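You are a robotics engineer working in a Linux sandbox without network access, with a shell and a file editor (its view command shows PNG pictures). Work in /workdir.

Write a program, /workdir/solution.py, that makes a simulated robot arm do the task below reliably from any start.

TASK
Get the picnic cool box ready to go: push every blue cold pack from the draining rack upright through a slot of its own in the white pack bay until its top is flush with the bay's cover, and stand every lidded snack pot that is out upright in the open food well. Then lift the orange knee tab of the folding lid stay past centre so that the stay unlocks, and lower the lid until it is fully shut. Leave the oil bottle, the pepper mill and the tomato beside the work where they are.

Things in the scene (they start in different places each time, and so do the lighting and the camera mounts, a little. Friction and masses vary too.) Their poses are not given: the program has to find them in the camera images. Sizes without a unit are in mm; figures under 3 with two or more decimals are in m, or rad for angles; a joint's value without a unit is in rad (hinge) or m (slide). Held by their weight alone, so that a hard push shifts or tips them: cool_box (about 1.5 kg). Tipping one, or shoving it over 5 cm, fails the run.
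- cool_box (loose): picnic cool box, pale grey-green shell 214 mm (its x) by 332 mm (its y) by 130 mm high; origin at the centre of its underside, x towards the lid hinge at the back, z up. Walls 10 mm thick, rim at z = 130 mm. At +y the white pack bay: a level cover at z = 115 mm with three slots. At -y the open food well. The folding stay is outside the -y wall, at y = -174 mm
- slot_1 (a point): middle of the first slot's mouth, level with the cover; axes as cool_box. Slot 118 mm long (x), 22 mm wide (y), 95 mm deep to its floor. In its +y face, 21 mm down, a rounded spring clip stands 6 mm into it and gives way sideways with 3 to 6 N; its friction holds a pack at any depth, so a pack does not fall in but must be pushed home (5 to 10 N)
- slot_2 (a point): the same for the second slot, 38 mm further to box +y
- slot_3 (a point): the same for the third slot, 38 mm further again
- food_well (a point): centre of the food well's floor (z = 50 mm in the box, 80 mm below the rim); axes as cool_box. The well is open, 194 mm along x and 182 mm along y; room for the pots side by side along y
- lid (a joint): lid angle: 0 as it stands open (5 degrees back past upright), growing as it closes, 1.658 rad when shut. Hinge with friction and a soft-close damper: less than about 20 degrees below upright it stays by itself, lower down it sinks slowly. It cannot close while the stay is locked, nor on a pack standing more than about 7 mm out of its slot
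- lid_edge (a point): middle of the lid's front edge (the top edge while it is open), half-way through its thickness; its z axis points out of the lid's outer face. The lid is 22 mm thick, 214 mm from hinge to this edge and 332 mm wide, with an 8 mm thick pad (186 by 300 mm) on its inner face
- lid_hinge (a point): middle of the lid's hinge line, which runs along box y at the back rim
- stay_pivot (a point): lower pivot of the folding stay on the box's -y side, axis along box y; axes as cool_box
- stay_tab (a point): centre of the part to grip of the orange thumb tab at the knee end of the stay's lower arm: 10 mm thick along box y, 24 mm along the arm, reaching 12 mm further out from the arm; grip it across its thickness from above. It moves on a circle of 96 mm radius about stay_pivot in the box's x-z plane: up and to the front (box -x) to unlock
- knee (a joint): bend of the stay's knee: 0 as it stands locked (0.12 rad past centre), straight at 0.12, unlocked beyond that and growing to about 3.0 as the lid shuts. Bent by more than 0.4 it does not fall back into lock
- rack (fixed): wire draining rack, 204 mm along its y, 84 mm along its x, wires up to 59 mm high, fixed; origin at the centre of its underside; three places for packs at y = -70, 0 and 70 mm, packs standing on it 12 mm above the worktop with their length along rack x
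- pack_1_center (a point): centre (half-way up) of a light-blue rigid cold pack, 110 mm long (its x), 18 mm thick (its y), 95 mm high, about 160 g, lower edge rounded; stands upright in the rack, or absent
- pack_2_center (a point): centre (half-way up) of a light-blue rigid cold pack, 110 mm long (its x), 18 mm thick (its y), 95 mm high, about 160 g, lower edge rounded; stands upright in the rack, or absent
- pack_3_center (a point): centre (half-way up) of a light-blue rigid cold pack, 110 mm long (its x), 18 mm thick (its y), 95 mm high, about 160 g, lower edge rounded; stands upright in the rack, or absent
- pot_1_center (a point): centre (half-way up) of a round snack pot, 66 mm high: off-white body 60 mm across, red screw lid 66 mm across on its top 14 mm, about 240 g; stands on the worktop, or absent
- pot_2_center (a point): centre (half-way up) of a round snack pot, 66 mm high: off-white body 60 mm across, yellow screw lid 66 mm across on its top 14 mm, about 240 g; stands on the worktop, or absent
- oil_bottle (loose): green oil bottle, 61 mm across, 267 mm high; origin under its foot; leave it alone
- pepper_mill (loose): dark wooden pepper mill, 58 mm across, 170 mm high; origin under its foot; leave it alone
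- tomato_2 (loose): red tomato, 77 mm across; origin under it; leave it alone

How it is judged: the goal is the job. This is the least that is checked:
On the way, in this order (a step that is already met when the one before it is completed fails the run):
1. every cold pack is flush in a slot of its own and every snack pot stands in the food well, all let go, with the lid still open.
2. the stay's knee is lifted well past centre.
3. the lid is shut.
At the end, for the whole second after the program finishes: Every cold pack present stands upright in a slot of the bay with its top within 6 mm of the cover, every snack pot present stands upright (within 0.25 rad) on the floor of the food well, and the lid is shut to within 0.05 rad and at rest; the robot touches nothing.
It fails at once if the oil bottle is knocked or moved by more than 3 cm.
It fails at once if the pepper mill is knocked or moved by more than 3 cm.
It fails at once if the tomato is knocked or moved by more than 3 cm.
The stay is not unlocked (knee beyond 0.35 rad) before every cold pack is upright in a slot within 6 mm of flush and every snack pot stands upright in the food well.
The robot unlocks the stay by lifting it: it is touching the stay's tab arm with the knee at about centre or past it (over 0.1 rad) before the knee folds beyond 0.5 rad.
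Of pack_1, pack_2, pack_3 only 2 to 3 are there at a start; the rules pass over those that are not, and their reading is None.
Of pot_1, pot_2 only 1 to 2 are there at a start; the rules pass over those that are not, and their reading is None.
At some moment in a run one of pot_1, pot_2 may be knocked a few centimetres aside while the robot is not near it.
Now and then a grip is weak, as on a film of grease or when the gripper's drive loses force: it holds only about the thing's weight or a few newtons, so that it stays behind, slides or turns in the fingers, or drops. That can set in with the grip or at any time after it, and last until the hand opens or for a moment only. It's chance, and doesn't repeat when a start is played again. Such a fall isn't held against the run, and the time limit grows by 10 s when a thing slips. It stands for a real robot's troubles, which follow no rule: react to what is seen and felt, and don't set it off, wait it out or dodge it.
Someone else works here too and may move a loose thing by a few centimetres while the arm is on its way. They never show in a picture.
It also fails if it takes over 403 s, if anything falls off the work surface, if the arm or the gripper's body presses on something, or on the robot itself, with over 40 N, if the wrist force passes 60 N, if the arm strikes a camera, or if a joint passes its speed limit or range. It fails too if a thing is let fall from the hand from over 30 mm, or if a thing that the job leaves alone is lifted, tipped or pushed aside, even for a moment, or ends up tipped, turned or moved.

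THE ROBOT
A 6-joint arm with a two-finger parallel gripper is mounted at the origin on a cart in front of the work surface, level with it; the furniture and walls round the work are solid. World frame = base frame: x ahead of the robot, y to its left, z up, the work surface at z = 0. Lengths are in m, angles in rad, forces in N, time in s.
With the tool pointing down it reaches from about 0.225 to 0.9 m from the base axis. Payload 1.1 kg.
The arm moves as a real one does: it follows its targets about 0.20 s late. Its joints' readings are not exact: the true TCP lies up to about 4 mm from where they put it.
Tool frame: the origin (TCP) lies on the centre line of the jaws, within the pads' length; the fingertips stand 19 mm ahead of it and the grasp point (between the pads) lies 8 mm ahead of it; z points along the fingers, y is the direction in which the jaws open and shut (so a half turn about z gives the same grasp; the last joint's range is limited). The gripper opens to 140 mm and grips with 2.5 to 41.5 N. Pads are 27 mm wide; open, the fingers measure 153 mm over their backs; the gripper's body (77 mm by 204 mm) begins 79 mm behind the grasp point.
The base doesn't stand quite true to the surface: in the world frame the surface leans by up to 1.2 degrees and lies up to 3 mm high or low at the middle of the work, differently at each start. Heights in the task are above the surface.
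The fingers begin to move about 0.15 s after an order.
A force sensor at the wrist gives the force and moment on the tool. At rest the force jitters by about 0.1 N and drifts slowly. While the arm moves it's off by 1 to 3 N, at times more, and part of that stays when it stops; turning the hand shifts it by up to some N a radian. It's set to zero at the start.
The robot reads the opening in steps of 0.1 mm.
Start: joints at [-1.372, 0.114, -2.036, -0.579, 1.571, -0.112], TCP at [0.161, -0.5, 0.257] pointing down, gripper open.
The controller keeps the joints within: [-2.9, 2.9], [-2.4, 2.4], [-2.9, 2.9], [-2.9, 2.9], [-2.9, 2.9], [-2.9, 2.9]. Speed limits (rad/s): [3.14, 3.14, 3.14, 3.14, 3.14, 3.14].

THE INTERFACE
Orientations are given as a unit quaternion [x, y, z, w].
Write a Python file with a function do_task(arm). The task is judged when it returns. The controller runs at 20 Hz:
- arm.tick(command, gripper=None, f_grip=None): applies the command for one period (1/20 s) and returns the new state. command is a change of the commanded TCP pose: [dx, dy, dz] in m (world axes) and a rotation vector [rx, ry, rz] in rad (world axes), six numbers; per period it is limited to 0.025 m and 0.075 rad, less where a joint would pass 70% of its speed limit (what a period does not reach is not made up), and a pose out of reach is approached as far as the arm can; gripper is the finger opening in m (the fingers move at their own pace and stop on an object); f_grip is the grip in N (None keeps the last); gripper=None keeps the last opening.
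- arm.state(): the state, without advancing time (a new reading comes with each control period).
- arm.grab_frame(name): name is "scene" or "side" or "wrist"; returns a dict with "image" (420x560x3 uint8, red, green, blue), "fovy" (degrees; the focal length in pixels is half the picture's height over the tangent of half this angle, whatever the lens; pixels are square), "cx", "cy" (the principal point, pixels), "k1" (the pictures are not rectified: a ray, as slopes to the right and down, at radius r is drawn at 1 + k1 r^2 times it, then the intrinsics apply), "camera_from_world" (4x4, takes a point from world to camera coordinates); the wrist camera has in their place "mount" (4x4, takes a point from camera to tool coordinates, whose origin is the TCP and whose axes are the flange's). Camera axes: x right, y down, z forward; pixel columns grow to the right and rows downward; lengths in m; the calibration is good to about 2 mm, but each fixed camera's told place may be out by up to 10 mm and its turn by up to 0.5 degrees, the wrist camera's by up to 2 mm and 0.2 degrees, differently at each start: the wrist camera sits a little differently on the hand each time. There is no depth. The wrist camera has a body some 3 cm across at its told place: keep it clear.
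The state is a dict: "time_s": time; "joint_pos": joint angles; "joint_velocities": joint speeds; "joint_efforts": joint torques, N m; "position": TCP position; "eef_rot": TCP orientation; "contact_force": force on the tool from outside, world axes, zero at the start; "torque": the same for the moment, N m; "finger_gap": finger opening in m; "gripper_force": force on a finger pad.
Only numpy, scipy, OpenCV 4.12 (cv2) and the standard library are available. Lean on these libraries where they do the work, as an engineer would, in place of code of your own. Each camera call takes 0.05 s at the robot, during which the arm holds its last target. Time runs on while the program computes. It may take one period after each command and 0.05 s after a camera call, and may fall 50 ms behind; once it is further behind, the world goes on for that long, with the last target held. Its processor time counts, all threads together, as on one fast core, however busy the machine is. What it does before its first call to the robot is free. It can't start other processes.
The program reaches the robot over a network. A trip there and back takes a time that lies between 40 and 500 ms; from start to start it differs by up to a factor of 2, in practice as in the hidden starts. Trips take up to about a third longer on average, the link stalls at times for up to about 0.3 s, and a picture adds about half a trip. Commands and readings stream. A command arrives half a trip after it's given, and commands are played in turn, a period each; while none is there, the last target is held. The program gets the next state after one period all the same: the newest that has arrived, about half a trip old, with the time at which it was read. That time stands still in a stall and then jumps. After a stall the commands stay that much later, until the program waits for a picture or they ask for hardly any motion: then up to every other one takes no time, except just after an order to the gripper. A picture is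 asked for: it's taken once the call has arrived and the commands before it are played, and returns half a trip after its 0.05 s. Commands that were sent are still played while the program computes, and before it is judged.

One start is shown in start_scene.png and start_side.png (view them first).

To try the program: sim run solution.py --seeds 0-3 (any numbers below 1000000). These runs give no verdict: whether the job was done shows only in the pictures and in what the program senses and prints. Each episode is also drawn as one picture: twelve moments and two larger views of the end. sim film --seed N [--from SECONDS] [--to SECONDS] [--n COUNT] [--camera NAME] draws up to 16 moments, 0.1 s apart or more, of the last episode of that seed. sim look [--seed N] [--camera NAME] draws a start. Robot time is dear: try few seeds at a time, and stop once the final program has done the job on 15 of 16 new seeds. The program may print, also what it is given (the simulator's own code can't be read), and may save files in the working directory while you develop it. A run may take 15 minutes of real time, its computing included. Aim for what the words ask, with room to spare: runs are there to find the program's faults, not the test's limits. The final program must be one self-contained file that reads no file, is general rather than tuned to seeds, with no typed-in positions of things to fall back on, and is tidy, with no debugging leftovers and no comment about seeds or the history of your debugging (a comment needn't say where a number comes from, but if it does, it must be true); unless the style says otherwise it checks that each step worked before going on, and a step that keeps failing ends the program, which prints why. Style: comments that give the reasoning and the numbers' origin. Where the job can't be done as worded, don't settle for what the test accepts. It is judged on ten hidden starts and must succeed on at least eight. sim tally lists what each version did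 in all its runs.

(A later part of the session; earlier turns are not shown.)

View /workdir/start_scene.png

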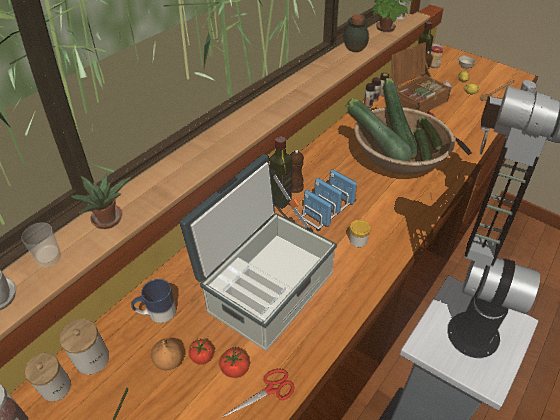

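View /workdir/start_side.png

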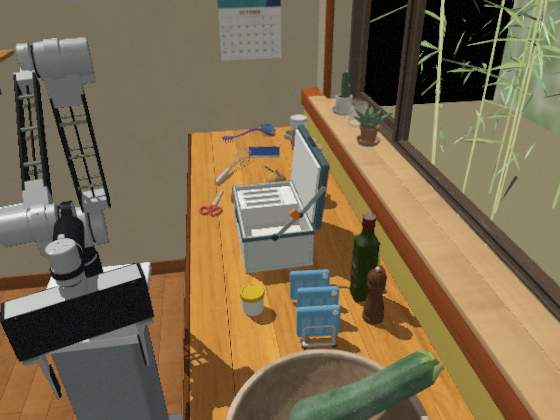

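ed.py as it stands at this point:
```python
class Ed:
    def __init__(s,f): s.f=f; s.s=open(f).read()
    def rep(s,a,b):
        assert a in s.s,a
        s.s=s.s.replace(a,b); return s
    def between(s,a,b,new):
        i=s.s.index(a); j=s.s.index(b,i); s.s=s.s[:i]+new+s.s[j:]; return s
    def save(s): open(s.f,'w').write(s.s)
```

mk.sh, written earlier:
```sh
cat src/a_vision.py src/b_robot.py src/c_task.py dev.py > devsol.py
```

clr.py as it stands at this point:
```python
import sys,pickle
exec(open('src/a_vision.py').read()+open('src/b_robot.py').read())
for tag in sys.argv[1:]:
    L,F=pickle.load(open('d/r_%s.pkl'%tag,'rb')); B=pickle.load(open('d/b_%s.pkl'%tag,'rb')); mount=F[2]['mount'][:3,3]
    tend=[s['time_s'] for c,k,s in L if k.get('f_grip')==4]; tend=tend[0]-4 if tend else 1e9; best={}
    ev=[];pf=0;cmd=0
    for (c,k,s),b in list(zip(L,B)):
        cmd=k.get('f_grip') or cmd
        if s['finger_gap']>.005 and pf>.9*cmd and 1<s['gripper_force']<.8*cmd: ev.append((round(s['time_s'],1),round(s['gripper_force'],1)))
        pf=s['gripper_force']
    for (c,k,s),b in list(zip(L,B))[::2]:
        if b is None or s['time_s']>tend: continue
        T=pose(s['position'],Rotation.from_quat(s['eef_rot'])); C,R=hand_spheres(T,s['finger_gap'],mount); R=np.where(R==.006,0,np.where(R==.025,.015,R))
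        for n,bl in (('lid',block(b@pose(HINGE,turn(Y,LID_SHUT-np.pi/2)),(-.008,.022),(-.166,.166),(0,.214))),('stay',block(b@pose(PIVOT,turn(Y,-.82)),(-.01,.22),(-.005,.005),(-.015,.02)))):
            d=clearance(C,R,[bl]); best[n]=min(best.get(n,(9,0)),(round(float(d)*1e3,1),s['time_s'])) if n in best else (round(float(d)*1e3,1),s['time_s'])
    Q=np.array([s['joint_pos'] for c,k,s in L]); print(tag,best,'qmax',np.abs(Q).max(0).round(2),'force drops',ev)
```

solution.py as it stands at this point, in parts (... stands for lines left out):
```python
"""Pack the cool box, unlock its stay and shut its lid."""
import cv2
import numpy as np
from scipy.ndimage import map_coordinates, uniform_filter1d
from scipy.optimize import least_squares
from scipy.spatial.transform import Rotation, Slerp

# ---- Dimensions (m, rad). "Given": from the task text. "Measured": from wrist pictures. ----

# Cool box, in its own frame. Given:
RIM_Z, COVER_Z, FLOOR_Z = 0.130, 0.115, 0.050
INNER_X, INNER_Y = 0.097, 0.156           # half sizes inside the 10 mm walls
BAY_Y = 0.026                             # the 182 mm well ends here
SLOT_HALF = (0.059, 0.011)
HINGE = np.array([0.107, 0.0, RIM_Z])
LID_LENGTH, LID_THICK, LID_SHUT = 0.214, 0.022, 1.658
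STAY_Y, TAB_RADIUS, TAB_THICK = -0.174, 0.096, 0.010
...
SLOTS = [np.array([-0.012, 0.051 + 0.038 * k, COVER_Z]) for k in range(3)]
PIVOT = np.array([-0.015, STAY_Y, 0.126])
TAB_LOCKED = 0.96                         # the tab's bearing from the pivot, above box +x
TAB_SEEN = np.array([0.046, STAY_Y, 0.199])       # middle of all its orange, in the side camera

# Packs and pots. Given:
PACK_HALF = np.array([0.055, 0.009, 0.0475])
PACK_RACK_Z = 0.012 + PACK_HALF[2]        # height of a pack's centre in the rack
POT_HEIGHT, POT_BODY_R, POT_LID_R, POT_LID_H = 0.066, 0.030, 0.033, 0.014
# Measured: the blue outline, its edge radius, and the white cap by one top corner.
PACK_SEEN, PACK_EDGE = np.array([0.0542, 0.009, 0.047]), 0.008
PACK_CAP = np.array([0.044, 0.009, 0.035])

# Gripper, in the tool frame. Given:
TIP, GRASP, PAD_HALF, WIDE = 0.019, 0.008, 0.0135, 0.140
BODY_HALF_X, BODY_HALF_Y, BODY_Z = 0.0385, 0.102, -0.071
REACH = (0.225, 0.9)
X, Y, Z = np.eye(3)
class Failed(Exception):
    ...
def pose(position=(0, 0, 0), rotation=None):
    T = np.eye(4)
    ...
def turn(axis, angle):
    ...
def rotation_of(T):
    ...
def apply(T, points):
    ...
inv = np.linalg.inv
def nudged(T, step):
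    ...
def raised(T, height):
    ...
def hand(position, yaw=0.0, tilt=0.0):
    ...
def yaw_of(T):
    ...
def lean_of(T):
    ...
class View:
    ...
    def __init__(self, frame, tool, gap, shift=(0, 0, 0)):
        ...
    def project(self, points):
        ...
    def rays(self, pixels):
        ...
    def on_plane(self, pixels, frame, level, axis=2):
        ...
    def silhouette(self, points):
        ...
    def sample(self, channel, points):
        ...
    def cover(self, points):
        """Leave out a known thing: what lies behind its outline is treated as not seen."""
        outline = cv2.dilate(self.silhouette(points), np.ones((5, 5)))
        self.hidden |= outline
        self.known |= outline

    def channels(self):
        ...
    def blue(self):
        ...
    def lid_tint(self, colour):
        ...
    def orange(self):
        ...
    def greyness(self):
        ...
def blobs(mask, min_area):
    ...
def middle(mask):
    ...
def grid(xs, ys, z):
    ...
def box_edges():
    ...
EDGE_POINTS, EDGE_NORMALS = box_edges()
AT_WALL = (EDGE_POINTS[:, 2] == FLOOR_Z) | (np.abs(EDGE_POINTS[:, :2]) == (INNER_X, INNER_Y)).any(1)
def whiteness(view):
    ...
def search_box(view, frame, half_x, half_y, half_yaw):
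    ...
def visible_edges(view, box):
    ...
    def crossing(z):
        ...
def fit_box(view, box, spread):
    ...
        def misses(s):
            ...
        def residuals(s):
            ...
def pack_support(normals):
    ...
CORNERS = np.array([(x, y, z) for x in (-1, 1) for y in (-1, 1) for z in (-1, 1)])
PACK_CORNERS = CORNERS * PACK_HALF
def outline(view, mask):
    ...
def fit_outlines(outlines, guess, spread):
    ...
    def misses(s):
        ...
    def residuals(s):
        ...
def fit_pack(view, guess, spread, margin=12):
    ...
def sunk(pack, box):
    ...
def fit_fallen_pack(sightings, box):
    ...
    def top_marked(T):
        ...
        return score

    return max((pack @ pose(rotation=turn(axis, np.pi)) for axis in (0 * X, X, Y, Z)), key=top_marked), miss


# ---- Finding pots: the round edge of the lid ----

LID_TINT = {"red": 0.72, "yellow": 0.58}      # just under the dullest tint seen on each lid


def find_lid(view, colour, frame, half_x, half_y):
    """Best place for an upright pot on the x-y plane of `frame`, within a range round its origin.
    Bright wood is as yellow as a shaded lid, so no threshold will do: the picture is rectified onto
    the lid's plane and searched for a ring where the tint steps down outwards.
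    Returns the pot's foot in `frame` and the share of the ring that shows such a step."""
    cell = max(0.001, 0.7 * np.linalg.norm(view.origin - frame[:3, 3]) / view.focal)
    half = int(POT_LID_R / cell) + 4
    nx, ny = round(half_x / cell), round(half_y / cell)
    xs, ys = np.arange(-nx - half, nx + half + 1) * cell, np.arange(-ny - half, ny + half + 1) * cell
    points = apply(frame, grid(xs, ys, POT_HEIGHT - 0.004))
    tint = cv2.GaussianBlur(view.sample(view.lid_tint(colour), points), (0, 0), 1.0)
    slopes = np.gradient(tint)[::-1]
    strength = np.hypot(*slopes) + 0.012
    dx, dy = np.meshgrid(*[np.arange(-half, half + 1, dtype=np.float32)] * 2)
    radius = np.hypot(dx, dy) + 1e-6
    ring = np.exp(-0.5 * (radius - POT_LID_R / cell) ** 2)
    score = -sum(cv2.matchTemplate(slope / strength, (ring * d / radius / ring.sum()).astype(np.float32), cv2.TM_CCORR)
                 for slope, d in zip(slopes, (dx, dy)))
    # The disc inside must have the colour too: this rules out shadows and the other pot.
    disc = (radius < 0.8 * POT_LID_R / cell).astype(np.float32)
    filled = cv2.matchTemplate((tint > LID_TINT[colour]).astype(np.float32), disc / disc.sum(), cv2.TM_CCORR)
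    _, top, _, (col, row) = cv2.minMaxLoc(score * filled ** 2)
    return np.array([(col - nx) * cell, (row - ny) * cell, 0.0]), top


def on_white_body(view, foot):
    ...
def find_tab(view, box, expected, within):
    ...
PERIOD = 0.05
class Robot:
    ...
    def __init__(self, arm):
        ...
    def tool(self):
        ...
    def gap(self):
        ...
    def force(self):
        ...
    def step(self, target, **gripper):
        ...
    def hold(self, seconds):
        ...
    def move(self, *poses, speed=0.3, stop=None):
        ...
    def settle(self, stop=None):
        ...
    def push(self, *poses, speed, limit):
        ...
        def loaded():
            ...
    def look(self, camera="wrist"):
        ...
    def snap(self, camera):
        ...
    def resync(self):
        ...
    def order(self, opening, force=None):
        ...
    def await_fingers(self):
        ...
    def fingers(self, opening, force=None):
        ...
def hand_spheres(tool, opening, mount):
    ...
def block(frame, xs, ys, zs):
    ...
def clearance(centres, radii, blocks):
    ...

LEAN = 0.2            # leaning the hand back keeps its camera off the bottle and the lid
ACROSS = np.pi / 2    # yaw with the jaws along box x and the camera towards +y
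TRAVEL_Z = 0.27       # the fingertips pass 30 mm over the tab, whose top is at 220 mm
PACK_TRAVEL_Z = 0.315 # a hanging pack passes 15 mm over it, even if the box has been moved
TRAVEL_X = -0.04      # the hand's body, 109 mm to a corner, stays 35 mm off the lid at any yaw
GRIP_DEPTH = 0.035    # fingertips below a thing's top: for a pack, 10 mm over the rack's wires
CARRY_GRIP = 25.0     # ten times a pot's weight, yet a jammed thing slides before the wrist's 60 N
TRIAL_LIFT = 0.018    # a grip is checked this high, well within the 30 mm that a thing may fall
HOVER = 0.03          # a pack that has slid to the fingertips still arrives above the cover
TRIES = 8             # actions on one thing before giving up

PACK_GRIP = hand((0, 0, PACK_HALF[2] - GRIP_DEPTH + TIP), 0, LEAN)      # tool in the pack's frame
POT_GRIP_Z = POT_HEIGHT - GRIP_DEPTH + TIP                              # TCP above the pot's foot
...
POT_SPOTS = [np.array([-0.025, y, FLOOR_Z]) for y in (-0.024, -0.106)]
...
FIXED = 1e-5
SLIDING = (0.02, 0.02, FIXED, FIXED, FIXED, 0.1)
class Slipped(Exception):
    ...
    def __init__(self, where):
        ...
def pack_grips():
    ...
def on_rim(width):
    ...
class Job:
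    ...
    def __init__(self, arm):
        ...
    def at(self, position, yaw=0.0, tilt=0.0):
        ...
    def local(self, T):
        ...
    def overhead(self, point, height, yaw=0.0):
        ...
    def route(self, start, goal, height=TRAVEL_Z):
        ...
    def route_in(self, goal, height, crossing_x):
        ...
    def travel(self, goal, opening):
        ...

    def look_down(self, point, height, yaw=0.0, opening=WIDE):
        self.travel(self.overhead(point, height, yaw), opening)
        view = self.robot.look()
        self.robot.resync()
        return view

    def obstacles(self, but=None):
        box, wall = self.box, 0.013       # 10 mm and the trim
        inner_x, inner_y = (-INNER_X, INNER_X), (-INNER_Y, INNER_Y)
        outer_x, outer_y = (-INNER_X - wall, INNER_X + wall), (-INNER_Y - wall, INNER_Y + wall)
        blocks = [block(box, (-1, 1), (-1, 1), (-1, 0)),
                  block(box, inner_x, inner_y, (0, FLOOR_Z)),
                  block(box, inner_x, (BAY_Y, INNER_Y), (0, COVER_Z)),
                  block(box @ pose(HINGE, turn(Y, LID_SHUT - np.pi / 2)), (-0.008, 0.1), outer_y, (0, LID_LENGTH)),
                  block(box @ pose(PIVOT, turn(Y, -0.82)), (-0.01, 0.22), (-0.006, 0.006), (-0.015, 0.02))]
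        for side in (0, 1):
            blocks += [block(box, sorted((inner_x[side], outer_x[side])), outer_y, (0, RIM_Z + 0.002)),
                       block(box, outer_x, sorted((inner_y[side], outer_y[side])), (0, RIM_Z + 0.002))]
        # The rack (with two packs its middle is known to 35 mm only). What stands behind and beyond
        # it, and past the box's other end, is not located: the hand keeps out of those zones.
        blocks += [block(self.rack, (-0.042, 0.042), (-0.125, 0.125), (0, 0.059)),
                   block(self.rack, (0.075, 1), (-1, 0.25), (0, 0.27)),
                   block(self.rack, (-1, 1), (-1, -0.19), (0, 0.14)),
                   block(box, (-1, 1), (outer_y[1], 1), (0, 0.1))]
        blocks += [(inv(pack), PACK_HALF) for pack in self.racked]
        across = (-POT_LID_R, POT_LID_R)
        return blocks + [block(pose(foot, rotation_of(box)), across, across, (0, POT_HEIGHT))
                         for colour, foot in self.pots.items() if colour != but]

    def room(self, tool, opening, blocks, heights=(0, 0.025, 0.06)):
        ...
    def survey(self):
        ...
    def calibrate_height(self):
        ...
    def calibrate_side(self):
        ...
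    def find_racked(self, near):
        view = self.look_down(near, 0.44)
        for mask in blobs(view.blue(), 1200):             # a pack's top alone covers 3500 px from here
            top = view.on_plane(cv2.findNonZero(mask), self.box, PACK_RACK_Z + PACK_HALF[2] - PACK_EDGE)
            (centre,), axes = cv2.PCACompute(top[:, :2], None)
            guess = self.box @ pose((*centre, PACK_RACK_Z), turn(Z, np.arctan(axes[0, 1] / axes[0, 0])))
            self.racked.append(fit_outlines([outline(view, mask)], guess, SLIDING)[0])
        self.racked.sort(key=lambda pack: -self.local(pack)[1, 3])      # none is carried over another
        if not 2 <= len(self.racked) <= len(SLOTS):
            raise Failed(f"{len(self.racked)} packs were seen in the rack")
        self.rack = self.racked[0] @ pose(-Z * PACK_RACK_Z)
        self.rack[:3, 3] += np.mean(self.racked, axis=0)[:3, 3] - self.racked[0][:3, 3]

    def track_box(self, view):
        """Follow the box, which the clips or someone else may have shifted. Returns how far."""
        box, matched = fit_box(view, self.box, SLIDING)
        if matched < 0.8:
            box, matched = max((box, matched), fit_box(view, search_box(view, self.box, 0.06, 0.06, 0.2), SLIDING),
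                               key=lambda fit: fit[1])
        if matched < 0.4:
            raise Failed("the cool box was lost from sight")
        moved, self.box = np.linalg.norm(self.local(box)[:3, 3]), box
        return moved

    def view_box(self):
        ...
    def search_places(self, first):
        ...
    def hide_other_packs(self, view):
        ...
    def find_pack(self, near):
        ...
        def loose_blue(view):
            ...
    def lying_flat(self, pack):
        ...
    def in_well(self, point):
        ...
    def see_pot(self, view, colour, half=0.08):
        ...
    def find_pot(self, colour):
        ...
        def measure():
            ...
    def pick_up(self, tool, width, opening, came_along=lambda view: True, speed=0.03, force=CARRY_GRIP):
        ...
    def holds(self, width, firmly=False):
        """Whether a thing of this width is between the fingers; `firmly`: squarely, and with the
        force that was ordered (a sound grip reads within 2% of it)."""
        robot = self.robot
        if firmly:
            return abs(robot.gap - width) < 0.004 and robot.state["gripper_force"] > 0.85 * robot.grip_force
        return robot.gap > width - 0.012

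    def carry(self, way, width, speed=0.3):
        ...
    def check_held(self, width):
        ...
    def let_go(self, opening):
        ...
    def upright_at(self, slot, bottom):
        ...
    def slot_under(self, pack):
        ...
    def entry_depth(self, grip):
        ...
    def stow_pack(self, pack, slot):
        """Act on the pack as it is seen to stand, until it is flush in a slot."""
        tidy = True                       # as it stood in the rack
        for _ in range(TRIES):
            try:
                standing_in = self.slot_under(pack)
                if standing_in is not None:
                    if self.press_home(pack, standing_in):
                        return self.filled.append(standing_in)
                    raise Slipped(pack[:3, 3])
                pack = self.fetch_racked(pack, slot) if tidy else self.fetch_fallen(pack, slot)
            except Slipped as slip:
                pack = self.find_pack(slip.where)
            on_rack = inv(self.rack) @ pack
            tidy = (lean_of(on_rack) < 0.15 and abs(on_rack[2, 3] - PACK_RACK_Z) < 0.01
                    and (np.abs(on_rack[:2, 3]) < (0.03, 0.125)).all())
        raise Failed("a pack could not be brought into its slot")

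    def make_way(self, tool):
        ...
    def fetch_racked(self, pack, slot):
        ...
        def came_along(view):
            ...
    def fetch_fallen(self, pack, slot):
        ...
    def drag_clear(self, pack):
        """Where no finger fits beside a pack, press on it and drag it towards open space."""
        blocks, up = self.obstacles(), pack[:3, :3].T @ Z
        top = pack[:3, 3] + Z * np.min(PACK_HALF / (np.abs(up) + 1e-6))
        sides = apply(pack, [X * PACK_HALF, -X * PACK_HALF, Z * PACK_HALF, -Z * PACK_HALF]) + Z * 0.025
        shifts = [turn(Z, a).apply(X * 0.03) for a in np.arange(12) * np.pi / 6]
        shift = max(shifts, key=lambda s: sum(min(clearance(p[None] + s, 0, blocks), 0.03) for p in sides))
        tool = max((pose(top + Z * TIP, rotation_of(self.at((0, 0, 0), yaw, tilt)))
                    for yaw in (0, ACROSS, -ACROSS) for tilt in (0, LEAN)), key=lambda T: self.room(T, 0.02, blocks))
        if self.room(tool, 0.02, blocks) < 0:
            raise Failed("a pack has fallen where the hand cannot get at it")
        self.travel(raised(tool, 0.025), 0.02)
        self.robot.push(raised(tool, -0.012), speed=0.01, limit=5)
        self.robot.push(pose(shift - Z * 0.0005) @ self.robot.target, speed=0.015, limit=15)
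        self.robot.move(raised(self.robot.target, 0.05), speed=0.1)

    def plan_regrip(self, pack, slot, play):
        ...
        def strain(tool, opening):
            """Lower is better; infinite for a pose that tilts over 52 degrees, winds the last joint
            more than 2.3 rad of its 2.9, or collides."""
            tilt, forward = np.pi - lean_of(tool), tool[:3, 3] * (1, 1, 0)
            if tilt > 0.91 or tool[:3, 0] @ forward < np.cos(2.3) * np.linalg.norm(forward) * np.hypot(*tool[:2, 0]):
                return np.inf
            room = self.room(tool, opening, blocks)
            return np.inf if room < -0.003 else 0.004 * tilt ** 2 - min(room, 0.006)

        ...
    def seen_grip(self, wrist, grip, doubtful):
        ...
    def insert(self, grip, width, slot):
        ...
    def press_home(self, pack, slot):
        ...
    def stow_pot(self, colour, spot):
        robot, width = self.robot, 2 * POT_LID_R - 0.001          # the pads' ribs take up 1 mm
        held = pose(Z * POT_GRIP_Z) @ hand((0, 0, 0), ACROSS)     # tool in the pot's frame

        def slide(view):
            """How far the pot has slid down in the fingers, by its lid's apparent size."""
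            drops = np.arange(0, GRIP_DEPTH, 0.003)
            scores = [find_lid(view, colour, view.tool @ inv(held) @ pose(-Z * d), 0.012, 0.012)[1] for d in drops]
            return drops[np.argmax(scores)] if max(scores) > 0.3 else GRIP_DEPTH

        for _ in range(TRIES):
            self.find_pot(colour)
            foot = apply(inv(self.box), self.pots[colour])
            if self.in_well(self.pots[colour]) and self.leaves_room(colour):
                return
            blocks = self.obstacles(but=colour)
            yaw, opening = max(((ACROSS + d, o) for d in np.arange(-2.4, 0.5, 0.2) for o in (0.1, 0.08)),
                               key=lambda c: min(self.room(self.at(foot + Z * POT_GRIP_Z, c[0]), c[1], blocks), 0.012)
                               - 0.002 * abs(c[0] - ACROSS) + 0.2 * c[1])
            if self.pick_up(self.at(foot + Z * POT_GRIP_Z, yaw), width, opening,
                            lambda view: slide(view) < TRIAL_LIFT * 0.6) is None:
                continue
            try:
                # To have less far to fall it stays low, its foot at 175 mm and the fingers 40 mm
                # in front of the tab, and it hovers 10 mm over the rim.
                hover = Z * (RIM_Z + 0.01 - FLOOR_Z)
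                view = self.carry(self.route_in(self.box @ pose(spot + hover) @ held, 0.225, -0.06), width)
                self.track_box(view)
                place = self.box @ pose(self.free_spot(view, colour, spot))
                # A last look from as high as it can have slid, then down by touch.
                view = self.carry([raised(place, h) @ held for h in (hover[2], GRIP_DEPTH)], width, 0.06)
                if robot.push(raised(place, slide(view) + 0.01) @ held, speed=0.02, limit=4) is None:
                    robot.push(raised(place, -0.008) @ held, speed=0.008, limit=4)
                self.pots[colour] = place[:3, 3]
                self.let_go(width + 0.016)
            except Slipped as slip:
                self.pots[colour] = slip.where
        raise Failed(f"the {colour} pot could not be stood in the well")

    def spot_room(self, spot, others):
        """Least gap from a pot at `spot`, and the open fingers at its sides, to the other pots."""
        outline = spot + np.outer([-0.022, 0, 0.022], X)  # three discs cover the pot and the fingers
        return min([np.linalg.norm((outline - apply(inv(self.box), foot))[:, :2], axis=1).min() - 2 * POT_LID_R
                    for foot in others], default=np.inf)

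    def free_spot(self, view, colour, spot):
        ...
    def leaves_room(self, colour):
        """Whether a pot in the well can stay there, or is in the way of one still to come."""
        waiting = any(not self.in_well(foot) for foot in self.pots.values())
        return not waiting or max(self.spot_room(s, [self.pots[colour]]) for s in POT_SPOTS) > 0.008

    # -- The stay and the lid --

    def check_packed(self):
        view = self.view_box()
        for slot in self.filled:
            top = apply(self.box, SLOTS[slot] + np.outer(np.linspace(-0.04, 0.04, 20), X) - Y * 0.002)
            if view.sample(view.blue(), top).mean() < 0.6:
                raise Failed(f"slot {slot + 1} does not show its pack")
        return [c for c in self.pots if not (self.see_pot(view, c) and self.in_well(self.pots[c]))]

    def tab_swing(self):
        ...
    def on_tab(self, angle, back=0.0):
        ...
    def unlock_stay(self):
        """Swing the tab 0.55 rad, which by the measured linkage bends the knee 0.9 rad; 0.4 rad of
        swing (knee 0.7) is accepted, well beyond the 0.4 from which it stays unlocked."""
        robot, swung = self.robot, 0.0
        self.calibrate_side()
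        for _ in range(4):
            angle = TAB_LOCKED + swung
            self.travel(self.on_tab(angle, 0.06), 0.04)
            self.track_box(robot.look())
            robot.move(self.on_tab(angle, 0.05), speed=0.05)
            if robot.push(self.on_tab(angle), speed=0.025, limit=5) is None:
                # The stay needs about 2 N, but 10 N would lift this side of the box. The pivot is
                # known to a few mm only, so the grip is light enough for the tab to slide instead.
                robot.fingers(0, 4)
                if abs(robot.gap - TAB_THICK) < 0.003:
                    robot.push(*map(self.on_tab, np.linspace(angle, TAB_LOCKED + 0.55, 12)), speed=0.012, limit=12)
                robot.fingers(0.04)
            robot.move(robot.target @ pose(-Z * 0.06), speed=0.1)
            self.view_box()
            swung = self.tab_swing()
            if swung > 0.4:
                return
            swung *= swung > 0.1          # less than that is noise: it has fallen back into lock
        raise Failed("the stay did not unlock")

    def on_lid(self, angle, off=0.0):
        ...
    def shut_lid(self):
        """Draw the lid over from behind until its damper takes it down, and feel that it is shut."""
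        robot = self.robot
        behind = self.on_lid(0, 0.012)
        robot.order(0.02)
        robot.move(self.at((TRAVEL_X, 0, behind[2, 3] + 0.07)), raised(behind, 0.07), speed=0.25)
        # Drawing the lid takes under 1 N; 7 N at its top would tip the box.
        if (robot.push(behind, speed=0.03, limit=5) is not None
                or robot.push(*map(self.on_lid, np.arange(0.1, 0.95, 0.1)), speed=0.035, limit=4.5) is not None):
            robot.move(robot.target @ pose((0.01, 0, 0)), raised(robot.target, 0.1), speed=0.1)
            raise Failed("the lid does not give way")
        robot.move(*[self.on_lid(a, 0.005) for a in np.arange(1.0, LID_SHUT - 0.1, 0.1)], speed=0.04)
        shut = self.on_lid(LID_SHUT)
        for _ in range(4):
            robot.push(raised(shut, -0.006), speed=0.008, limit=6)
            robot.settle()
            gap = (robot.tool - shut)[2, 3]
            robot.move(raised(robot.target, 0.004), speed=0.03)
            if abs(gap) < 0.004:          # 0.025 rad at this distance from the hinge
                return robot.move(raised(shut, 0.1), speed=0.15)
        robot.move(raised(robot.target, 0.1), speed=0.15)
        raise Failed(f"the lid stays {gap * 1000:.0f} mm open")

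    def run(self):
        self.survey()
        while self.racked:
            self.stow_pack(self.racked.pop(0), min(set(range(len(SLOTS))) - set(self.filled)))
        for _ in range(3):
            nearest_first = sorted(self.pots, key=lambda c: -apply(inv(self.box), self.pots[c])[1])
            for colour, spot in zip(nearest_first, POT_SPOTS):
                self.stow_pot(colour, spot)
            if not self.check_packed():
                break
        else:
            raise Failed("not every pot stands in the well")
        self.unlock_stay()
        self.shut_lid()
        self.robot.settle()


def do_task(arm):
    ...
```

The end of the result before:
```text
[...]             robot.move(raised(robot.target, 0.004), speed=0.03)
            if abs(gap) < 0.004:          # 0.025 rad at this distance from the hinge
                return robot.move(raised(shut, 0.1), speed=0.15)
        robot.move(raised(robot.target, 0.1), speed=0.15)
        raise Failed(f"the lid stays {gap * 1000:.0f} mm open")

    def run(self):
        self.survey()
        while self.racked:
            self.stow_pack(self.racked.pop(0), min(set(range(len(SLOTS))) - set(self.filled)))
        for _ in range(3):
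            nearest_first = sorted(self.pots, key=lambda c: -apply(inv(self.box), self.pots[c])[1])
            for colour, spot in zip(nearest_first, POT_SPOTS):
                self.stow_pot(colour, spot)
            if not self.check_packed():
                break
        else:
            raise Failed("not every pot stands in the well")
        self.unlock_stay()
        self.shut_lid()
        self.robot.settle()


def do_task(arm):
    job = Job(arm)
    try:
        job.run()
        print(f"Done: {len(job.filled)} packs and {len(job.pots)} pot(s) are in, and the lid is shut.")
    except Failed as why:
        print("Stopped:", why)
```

```bash
cd /workdir && cat > tidy.py <<'EOF'
from ed import Ed
a=Ed('src/a_vision.py')
a.rep('"""Pack the cool box, unlock its stay and shut its lid."""','''"""Pack the cool box, unlock its stay and shut its lid.

The fixed cameras are told only to about 10 mm, so they just say where to look. Whatever has to
fit (a slot leaves 2 mm a side) is measured with the wrist camera just before it is used, heights
are settled by touch, and every move towards something hard is slow and ends on force.
Each step is checked by sight or feel and repeated from what is then seen; a step that keeps
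failing raises Failed, whose message is printed.
"""''')
a.rep('# ---- Dimensions (m, rad). "Given": from the task text. "Measured": from wrist pictures. ----',
      '# ---- Dimensions (m, rad). "Given": stated in the task or worked out from it. "Measured": in pictures. ----')
a.rep('POT_HEIGHT, POT_BODY_R, POT_LID_R, POT_LID_H = 0.066, 0.030, 0.033, 0.014','POT_HEIGHT, POT_BODY_R, POT_LID_R = 0.066, 0.030, 0.033')
a.rep('''        outline = cv2.dilate(self.silhouette(points), np.ones((5, 5)))
        self.hidden |= outline
        self.known |= outline''','''        mask = cv2.dilate(self.silhouette(points), np.ones((5, 5)))
        self.hidden |= mask
        self.known |= mask''')
a.rep('# just under the dullest tint seen on each lid','# a lid in shade stays above these')
a.rep('''    score = -sum(cv2.matchTemplate(slope / strength, (ring * d / radius / ring.sum()).astype(np.float32), cv2.TM_CCORR)
                 for slope, d in zip(slopes, (dx, dy)))''','''    outwards = [(ring * d / radius / ring.sum()).astype(np.float32) for d in (dx, dy)]
    score = -sum(cv2.matchTemplate(s / strength, t, cv2.TM_CCORR) for s, t in zip(slopes, outwards))''')
a.save()
c=Ed('src/c_task.py')
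c.rep('CARRY_GRIP = 25.0     # ten times a pot\'s weight, yet a jammed thing slides before the wrist\'s 60 N',
      'CARRY_GRIP = 25.0     # ten times a pot\'s weight, and over twice the 10 N that a clip can resist with')
c.rep('''    def obstacles(self, but=None):
''','''    def obstacles(self, but=None):
        """Blocks for the worktop, the box with its lid and stay, the rack, and the loose things
        other than the pot of colour `but`."""
''')
c.rep("# a pack's top alone covers 3500 px from here","# a pack's top alone covers over twice that")
c.rep("force that was ordered (a sound grip reads within 2% of it).","force that was ordered (a sound grip reads very close to it).")
c.rep('''                        return self.filled.append(standing_in)
''','''                        self.filled.append(standing_in)
                        return
''')
c.rep('''                return robot.move(raised(shut, 0.1), speed=0.15)
        robot.move(raised(robot.target, 0.1), speed=0.15)
        raise Failed(f"the lid stays {gap * 1000:.0f} mm open")''','''                break
        robot.move(raised(robot.target, 0.1), speed=0.15)
        if abs(gap) >= 0.004:
            raise Failed(f"the lid stays {gap * 1000:.0f} mm open")''')
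c.rep('''            swung *= swung > 0.1          # less than that is noise: it has fallen back into lock
''','''            if swung < 0.1:               # that much is noise: it is still in lock
                swung = 0.0
''')
c.rep('''        robot, width = self.robot, 2 * POT_LID_R - 0.001          # the pads' ribs take up 1 mm
''','''        """Find the pot and move it, until it is seen standing in the well."""
        robot, width = self.robot, 2 * POT_LID_R - 0.001          # the gap that is read on a lid
''')
c.rep('''        outline = spot + np.outer([-0.022, 0, 0.022], X)  # three discs cover the pot and the fingers
        return min([np.linalg.norm((outline - apply''','''        discs = spot + np.outer([-0.022, 0, 0.022], X)    # three discs cover the pot and the fingers
        return min([np.linalg.norm((discs - apply''')
c.rep('''    def check_packed(self):
''','''    def pots_astray(self):
        """A last look at the load: stops if a pack is missing, and lists the pots not in the well."""
''')
c.rep('if not self.check_packed():','if not self.pots_astray():')
c.rep('''            if tilt > 0.91 or tool[:3, 0] @ forward < np.cos(2.3) * np.linalg.norm(forward) * np.hypot(*tool[:2, 0]):
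''','''            facing = tool[:3, 0] @ forward / (np.linalg.norm(forward) * np.hypot(*tool[:2, 0]) + 1e-9)
            if tilt > 0.91 or facing < np.cos(2.3):
''')
c.rep('''            box, matched = max((box, matched), fit_box(view, search_box(view, self.box, 0.06, 0.06, 0.2), SLIDING),
                               key=lambda fit: fit[1])''','''            afresh = fit_box(view, search_box(view, self.box, 0.06, 0.06, 0.2), SLIDING)
            box, matched = max((box, matched), afresh, key=lambda fit: fit[1])''')
c.rep('''        tool = max((pose(top + Z * TIP, rotation_of(self.at((0, 0, 0), yaw, tilt)))
                    for yaw in (0, ACROSS, -ACROSS) for tilt in (0, LEAN)), key=lambda T: self.room(T, 0.02, blocks))''','''        tools = [pose(top + Z * TIP, rotation_of(self.at((0, 0, 0), yaw, tilt)))
                 for yaw in (0, ACROSS, -ACROSS) for tilt in (0, LEAN)]
        tool = max(tools, key=lambda T: self.room(T, 0.02, blocks))''')
c.rep('''            yaw, opening = max(((ACROSS + d, o) for d in np.arange(-2.4, 0.5, 0.2) for o in (0.1, 0.08)),
                               key=lambda c: min(self.room(self.at(foot + Z * POT_GRIP_Z, c[0]), c[1], blocks), 0.012)
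                               - 0.002 * abs(c[0] - ACROSS) + 0.2 * c[1])
''','''            yaw, opening = self.pot_grip(foot, self.obstacles(but=colour))
''')
c.rep('''            blocks = self.obstacles(but=colour)
            yaw, opening = self.pot_grip''','''            yaw, opening = self.pot_grip''')
c.rep('''    def spot_room(self, spot, others):''','''    def pot_grip(self, foot, blocks):
        """(yaw, opening) with room for the hand, as wide as may be and near the yaw it is set down at."""
        def merit(choice):
            yaw, opening = choice
            room = self.room(self.at(foot + Z * POT_GRIP_Z, yaw), opening, blocks)
            return min(room, 0.012) - 0.002 * abs(yaw - ACROSS) + 0.2 * opening

        return max(((ACROSS + d, o) for d in np.arange(-2.4, 0.5, 0.2) for o in (0.1, 0.08)), key=merit)

    def spot_room(self, spot, others):''')
c.save()
EOF
python3 tidy.py && sh mk.sh && awk 'length>115{print FILENAME": "FNR": "length}' solution.py; python3 -m pyflakes solution.py 2>&1 | head; python3 -c "import solution"; grep -n -i "dbg\|seed" solution.py; cat dev.py | head -80; sim tally | tail -30
```

```text
solution.py: 1180: 118


# ---------- development logging ----------
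import pickle, time, traceback
class _Rec:
    def __init__(s,arm): s.a=arm; s.log=[]; s.fr=[]; s.bx=[]; s.t=None; s.n=0; s.u=None; s.last=0
    def state(s): return s.a.state()
    def tick(s,c,**k):
        if DROPS:
            q=s.a.state()
            if s.t is None and abs(q['finger_gap']-.018)<.002 and q['gripper_force']>10 and q['position'][2]>.2 and q['position'][1]>DROPS[0] and len(_J[0].filled)==s.n:
                s.t=0; k=dict(gripper=.04); dbg('DROP',q['position'])
            elif s.t is not None:
                s.t+=1
                if s.t==5: k=dict(gripper=0); s.t=None; DROPS.pop(0); s.n+=1
        if PDROPS:
            q=s.a.state()
            if s.u is None and abs(q['finger_gap']-.065)<.002 and q['gripper_force']>10 and q['position'][2]>.2 and q['position'][1]>PDROPS[0] and q['time_s']>s.last+8:
                s.u=0; k=dict(gripper=.09); dbg('PDROP',q['position'])
            elif s.u is not None:
                s.u+=1
                if s.u==5: k=dict(gripper=0); s.u=None; PDROPS.pop(0); s.last=q['time_s']
        st=s.a.tick(c,**k); s.log.append((np.array(c),k,st)); s.bx.append(_J[0].box); return st
    def grab_frame(s,n):
        f=s.a.grab_frame(n); g=dict(f); g['name']=n; g['st']=s.a.state(); s.fr.append(g); return f
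_R=[None]; _J=[None]; DROPS=[]; PDROPS=[]
_ji=Job.__init__
def _init(s,arm): _J[0]=s; _ji(s,arm)
Job.__init__=_init
def dbg(*a):
    r=_R[0]; print('   [%.1f f%d]'%(r.a.state()['time_s'],len(r.fr)-1),*[np.round(x,4) if isinstance(x,(np.ndarray,float,np.floating)) else x for x in a])
def pr(T): return np.r_[T[:3,3]*1e3,rotation_of(T).as_rotvec()*1e3].round(1)
np.set_printoptions(suppress=True,linewidth=200)
_do=do_task
def do_task(arm):
    r=_R[0]=_Rec(arm); tag='%d'%(time.time_ns()//1000%10**10)
    try: _do(r)
    except BaseException: print(traceback.format_exc())
    print('log',tag); pickle.dump(r.bx,open('/workdir/d/b_%s.pkl'%tag,'wb'))
    pickle.dump((r.log,r.fr),open('/workdir/d/r_%s.pkl'%tag,'wb'))
versions 1-3: 13 runs
version 4, devsol.py: 1 runs, on seeds 4; peak wrist force 1 N, highest fall 0 mm, largest shift of a thing to be left alone 0 mm
version 5, devsol.py: 1 runs, on seeds 4; peak wrist force 24 N, highest fall 0 mm, largest shift of a thing to be left alone 0 mm
version 6, devsol.py: 1 runs, on seeds 7; peak wrist force 32 N, highest fall 0 mm, largest shift of a thing to be left alone 1 mm
version 7, devsol.py: 2 runs, on seeds 9,11; peak wrist force 21 N, highest fall 0 mm, largest shift of a thing to be left alone 13 mm
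version 8, drop.py: 1 runs, on seeds 11; peak wrist force 13 N, highest fall 131 mm, largest shift of a thing to be left alone 1 mm
version 9, devsol.py: 1 runs, on seeds 9; peak wrist force 20 N, highest fall 0 mm, largest shift of a thing to be left alone 1 mm
version 10, drop.py: 2 runs, on seeds 6,11; peak wrist force 20 N, highest fall 163 mm, largest shift of a thing to be left alone 1 mm
version 11, drop2.py: 1 runs, on seeds 13; peak wrist force 15 N, highest fall 3 mm, largest shift of a thing to be left alone 1 mm
version 12, drop.py: 1 runs, on seeds 12; peak wrist force 17 N, highest fall 185 mm, largest shift of a thing to be left alone 1 mm
version 13, devsol.py: 4 runs, on seeds 13-16; peak wrist force 20 N, highest fall 2 mm, largest shift of a thing to be left alone 1 mm
version 14, pr.py: 1 runs, on seeds 14; peak wrist force 1 N, highest fall 0 mm, largest shift of a thing to be left alone 0 mm
version 15, devsol.py: 4 runs, on seeds 14,17-19; peak wrist force 20 N, highest fall 0 mm, largest shift of a thing to be left alone 1 mm
The program as it stands hasn't run.
```

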